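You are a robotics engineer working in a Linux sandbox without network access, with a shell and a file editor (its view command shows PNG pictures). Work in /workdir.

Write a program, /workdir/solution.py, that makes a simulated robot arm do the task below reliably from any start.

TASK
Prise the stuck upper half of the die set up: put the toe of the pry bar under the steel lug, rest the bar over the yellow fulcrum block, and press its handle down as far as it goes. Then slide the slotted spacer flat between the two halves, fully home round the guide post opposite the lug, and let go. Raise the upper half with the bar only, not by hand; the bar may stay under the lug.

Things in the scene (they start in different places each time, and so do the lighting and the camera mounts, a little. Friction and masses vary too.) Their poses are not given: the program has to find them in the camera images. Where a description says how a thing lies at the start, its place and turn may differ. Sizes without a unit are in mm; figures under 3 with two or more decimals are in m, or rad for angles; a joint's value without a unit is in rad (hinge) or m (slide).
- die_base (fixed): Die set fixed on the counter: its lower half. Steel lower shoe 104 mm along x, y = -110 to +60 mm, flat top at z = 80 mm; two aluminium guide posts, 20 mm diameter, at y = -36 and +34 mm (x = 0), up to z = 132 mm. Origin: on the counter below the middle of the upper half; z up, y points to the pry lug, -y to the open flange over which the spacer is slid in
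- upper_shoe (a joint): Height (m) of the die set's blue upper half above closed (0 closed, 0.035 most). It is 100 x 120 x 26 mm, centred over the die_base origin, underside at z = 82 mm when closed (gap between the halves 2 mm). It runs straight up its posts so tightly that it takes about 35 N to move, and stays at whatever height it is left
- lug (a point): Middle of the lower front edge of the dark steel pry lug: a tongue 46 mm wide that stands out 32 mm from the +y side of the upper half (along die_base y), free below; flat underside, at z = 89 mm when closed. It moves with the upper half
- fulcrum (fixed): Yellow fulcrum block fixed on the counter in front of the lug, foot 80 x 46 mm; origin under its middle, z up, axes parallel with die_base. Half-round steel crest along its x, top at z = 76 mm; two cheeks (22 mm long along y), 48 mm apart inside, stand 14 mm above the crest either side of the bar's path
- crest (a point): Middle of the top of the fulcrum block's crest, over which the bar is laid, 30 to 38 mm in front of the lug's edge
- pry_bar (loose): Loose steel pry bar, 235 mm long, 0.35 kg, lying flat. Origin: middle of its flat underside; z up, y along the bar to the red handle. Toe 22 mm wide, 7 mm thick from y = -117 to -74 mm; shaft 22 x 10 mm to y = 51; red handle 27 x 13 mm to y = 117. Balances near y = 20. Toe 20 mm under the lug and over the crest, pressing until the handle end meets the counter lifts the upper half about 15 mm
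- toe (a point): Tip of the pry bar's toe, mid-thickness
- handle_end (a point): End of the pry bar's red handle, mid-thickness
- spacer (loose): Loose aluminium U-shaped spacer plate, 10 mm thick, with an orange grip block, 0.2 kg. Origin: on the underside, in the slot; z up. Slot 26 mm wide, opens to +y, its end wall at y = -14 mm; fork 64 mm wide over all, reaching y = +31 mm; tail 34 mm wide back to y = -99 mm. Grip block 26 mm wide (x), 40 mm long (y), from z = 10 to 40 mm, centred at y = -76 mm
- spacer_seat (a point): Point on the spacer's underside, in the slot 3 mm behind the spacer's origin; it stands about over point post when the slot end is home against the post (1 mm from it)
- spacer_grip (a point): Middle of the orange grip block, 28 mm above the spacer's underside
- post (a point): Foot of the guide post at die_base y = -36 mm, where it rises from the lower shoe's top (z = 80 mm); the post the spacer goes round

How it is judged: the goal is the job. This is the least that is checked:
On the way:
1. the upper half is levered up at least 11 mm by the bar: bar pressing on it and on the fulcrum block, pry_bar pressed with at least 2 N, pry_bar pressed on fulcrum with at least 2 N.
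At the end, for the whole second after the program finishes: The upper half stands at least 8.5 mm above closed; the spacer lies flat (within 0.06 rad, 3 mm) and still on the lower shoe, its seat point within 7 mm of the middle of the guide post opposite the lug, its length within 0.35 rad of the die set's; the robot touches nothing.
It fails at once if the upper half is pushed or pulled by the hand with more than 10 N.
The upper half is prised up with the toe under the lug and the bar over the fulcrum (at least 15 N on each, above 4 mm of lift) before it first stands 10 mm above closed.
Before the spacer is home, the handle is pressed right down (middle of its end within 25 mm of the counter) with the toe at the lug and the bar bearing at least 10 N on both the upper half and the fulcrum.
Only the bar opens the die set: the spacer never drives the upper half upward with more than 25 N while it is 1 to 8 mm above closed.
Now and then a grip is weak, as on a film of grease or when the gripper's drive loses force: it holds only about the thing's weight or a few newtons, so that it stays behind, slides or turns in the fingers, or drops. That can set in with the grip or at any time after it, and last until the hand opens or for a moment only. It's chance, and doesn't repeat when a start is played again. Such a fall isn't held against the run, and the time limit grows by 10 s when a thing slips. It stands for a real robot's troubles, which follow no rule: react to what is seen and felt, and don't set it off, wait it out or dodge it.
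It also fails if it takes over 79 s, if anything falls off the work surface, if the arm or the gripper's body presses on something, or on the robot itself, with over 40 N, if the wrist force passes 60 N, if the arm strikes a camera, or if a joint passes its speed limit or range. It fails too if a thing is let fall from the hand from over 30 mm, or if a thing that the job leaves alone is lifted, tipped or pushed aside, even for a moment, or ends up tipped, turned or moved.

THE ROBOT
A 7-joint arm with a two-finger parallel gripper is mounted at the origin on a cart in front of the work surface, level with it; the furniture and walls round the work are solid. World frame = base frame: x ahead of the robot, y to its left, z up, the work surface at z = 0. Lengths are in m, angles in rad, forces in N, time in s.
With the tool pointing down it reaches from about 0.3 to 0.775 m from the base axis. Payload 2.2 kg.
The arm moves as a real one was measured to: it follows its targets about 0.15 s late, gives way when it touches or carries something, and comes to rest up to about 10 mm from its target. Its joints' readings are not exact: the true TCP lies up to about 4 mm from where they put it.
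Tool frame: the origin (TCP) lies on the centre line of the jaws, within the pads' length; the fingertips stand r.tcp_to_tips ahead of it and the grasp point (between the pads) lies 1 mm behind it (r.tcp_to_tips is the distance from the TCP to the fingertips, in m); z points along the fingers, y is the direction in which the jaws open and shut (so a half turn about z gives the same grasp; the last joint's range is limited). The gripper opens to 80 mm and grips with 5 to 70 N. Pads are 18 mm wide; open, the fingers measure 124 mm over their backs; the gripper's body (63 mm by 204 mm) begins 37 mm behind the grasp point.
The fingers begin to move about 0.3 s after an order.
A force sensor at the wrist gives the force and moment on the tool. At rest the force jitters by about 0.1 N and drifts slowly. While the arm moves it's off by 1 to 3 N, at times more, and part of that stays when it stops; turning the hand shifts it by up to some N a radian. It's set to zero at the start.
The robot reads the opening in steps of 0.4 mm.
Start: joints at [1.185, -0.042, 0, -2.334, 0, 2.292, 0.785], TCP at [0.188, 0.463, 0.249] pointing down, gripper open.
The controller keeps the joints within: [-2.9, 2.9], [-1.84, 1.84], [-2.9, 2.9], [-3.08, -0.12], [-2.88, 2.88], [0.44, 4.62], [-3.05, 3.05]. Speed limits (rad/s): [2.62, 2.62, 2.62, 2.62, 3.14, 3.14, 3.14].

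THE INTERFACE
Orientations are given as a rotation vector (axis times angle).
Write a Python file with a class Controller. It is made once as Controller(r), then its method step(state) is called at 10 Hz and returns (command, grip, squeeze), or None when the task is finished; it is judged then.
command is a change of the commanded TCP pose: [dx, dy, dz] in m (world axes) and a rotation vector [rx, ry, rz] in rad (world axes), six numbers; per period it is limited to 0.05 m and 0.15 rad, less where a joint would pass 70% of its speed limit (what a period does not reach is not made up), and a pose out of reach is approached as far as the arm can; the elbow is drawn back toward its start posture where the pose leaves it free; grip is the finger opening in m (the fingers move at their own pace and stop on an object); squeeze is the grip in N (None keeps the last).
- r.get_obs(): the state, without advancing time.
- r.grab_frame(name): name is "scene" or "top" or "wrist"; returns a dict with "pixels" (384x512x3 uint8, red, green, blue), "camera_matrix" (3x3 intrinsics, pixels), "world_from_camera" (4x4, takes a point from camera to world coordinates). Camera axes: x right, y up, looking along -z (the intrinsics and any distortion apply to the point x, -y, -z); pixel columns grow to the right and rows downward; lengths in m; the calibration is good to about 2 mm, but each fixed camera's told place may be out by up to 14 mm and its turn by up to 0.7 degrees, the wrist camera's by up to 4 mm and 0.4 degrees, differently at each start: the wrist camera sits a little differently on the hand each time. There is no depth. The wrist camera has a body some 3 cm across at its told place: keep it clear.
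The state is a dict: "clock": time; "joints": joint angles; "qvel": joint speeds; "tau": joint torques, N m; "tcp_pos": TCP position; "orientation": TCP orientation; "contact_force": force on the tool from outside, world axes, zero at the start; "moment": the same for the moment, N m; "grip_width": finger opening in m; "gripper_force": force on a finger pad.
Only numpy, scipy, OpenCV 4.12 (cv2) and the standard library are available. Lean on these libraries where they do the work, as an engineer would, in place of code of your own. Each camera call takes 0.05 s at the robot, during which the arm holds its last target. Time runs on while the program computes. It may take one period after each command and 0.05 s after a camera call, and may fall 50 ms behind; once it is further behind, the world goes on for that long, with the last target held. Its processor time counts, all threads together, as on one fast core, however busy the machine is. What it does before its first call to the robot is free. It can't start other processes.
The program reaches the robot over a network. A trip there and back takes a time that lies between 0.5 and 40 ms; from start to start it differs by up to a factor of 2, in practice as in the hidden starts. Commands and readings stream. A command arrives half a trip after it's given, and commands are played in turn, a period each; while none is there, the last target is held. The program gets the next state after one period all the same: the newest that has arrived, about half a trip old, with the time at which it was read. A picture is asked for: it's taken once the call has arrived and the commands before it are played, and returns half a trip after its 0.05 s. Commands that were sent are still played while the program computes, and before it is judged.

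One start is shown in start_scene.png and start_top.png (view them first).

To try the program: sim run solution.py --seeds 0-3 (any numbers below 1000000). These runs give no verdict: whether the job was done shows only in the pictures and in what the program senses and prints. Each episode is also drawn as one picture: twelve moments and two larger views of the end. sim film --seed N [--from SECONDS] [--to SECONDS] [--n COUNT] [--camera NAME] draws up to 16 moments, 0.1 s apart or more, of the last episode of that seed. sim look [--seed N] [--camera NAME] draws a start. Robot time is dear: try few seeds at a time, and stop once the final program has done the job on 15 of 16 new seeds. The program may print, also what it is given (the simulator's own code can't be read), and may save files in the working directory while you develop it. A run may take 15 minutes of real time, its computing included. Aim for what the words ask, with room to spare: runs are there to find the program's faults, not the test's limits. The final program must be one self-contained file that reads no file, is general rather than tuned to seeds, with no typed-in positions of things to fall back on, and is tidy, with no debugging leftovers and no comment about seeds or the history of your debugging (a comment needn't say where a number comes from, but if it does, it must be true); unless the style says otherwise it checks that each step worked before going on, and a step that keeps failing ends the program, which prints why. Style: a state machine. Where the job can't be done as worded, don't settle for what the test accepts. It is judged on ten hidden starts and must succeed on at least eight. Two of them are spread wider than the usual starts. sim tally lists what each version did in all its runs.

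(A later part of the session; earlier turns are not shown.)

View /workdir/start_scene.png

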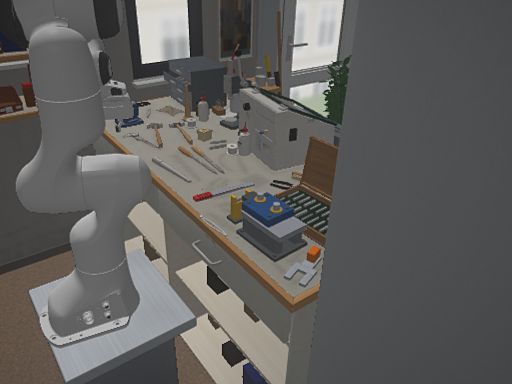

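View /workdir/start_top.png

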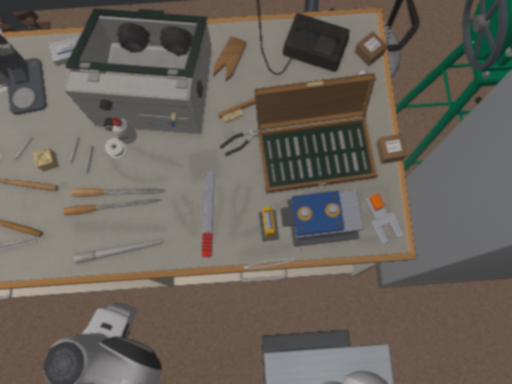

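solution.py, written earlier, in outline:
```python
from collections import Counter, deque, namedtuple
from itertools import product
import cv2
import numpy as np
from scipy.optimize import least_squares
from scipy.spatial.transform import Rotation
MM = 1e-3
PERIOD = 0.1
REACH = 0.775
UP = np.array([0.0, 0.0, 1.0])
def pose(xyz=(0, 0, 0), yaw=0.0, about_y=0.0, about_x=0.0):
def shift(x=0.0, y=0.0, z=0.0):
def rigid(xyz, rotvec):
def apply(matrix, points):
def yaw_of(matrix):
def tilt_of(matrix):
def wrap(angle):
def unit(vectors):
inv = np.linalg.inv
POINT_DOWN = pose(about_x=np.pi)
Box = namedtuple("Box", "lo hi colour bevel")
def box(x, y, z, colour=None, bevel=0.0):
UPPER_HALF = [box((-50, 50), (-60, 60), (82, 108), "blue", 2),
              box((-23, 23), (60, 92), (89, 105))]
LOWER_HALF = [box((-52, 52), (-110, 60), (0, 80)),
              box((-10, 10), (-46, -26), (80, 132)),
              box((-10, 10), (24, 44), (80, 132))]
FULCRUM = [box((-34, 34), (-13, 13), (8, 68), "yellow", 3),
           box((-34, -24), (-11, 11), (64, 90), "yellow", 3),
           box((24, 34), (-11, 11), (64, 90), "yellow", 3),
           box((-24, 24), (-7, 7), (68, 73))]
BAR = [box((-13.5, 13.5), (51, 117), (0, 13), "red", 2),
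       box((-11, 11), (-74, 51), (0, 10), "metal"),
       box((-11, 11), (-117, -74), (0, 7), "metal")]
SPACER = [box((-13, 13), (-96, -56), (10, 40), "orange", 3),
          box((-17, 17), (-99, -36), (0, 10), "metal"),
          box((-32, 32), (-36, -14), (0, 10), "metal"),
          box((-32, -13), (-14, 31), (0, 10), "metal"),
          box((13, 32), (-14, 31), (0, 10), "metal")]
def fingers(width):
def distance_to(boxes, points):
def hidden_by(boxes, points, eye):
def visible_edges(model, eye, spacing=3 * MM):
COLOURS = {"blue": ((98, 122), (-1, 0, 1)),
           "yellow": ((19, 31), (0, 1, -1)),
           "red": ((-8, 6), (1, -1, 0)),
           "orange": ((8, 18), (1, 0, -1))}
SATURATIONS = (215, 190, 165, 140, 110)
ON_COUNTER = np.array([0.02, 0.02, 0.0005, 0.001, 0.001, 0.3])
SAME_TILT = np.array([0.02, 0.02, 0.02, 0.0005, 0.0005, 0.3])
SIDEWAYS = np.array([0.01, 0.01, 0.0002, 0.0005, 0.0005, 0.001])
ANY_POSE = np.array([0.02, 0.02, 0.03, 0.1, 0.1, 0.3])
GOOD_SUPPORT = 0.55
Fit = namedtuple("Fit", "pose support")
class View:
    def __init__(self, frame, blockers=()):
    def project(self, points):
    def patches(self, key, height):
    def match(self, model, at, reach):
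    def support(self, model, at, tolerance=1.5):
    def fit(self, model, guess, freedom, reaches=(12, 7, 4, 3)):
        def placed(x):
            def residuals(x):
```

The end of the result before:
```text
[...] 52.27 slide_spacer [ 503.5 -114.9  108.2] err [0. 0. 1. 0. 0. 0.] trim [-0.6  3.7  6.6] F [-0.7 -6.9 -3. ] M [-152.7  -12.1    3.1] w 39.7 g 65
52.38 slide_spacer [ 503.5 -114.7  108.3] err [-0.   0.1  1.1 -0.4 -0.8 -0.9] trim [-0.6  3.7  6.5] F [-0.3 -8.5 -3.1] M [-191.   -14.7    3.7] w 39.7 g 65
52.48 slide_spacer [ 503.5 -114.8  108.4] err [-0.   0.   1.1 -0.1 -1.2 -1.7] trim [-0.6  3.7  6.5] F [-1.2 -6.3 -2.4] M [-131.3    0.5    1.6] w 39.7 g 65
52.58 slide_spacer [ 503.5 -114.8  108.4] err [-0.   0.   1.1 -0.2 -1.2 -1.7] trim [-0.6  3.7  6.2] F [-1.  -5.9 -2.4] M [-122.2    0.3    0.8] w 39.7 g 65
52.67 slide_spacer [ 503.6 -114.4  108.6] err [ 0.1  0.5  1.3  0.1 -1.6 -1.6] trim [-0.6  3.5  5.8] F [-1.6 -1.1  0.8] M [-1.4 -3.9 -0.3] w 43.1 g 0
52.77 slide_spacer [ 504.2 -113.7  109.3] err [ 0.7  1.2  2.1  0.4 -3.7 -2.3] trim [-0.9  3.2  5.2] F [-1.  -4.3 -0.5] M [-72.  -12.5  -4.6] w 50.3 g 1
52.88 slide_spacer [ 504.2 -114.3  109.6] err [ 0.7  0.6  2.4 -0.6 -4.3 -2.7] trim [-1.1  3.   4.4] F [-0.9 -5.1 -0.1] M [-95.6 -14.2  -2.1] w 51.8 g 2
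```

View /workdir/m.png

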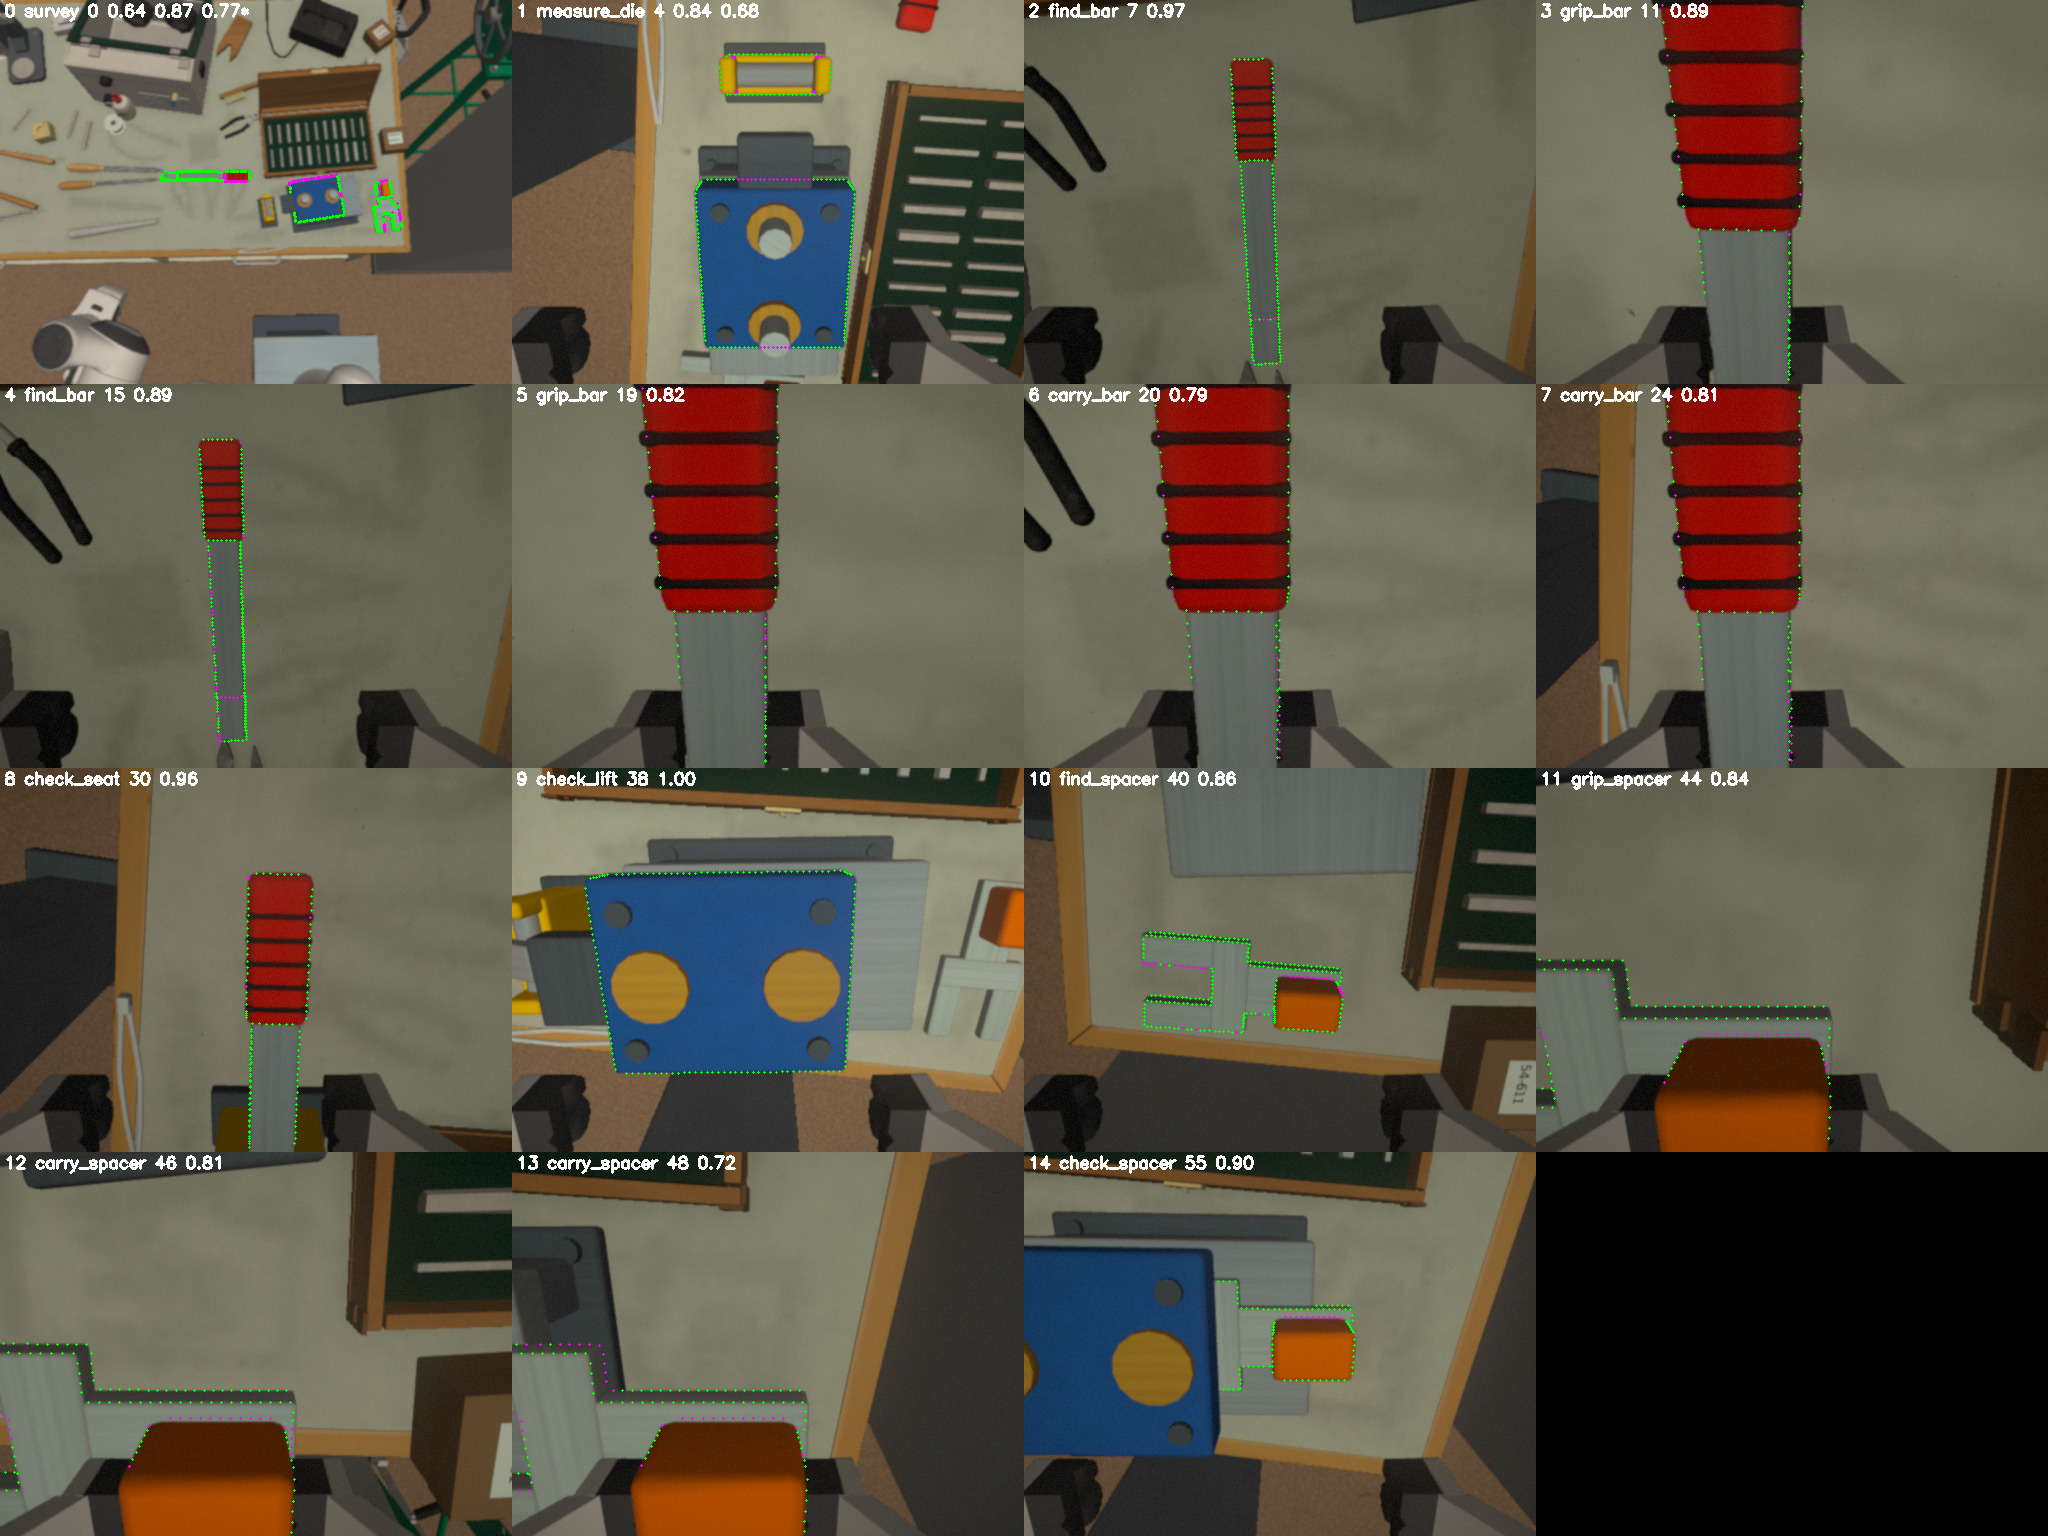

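```bash
cd /workdir; cat > t5.py <<'E'
from solution import *
import pickle
np.set_printoptions(precision=2,suppress=True,linewidth=200)
DH=[(0,0,.333),(0,-1,0),(0,1,.316),(.0825,1,0),(-.0825,-1,.384),(0,1,0),(.088,1,0)]
def jac(q):
    T=np.eye(4);Z=[];P=[]
    for (a,al,d),t in zip(DH,q):
        T=T@pose((a,0,0),about_x=al*np.pi/2)@pose((0,0,d),t); Z.append(T[:3,2]);P.append(T[:3,3])
    p=apply(T,(0,0,.2104)); return np.vstack([np.cross(Z,p-np.array(P)).T,np.array(Z).T]),p
import sys
for fn in sys.argv[1:]:
  S=pickle.load(open(fn,'rb'))['steps']
  print(jac(S[50][1]['joints'])[1]-S[50][1]['tcp_pos'])
  sent=np.array([r+t for n,st,r,t,a in S]); act=np.array([a for *_,a in S]); t=np.array([s[1]['clock'] for s in S]); Q=np.array([s[1]['joints'] for s in S])
  qd=np.gradient(Q,axis=0)/.1
  A=[];B=[];W=np.array([1,1,1,.2,.2,.2])
  for k in range(8,len(S)-2):
    st=S[k][1]
    if np.linalg.norm(st['contact_force'])>4.5 or t[k]-t[k-6]>.62 or S[k][0] in('press','seat_bar','slide_spacer','carry_bar'): continue
    J,_=jac(st['joints'])
    c=sent[k-1]
    Tc=tool_pose(c);Ta=tool_pose(act[k])
    e=np.r_[c[:3]-act[k][:3],Rotation.from_matrix(Tc[:3,:3]@Ta[:3,:3].T).as_rotvec()]
    if np.abs(qd[k]).max()>.8: continue
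    A.append(W[:,None]*np.hstack([J*np.tanh(qd[k]/.008),J*qd[k],J,J*(qd[k+1]-qd[k-1])/.2])); B.append(W*e)
  A=np.vstack(A);B=np.concatenate(B)
  x=np.linalg.solve(A.T@A+1e-3*np.eye(28),A.T@B)
  print(len(B)//6,'fric mrad',x[:7]*1e3,'\nlag',x[7:14],'\nbias',x[14:21]*1e3,'acc',x[21:],'\nres',(A@x-B).reshape(-1,6).std(0)*1e3)
E
python3 t5.py d/r142320.pkl d/r140480.pkl
cat > t6.py <<'E'
from solution import *
import pickle
np.set_printoptions(precision=1,suppress=True,linewidth=200)
L=pickle.load(open('d/r142320.pkl','rb'))
for hw,bev in ((13.5,2),(13.5,3.5),(13.2,3),(13,3),(13,4)):
  M=[box((-hw,hw),(51,117),(0,13),'red',bev)]+BAR[1:]
  o=[]
  for i in (2,4,3,5,6,7,8):
    f=L['frames'][i]; v=View(f,[(p,[Box(*b) for b in bs]) for p,bs in f['blockers']])
    g=max([x for x in L['fits'] if x[0]==i],key=lambda x:x[4])[3]
    r=v.fit(M,g,ANY_POSE); o.append('%.2f z%.1f p%.0f'%(r.support,apply(r.pose,(0,.07,0))[2]*1e3,r.pose[2,1]*1e3))
  print(hw,bev,o)
E
python3 t6.py
```

```text
[-0.  0.  0.]
220 fric mrad [ 2.96 12.4   2.73  4.12 17.46 27.99 17.57] 
lag [0.15 0.17 0.14 0.2  0.17 0.21 0.24] 
bias [-6.25 -1.29  5.44 -0.69  1.72  5.83 -3.46] acc [0.01 0.02 0.02 0.02 0.02 0.03 0.02] 
res [3.37 1.96 3.29 1.69 2.   1.33]
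[-0.  0.  0.]
318 fric mrad [ 2.53  8.16  4.19  3.46 24.05 14.04 19.1 ] 
lag [0.15 0.18 0.14 0.22 0.2  0.26 0.22] 
bias [ -7.22   1.09   7.4    3.94 -12.72  -1.5    4.33] acc [0.02 0.02 0.02 0.03 0.02 0.03 0.02] 
res [3.03 2.28 2.67 2.14 1.55 1.29]
13.5 2 ['0.97 z-3.6 p-51', '0.87 z-3.0 p-45', '0.88 z0.5 p-2', '0.85 z0.0 p-19', '0.83 z93.1 p-39', '0.79 z104.1 p-49', '0.96 z60.6 p-146']
13.5 3.5 ['0.97 z-2.0 p-41', '0.95 z-1.6 p-37', '0.91 z1.0 p31', '0.87 z1.2 p7', '0.83 z94.4 p-10', '0.87 z105.2 p-10', '0.98 z62.0 p-134']
13.2 3 ['0.97 z-0.8 p-35', '0.97 z-0.9 p-34', '0.80 z2.6 p45', '0.76 z2.8 p6', '0.76 z95.9 p22', '0.83 z106.7 p12', '0.98 z62.8 p-102']
13 3 ['0.93 z4.3 p-14', '0.97 z1.7 p-21', '0.84 z3.7 p66', '0.75 z3.8 p28', '0.77 z96.9 p7', '0.78 z107.7 p21', '0.97 z63.7 p-89']
13 4 ['0.93 z5.1 p-10', '0.95 z7.3 p-1', '0.86 z4.1 p84', '0.74 z4.6 p50', '0.84 z97.8 p61', '0.76 z108.3 p35', '0.94 z65.7 p-68']
```

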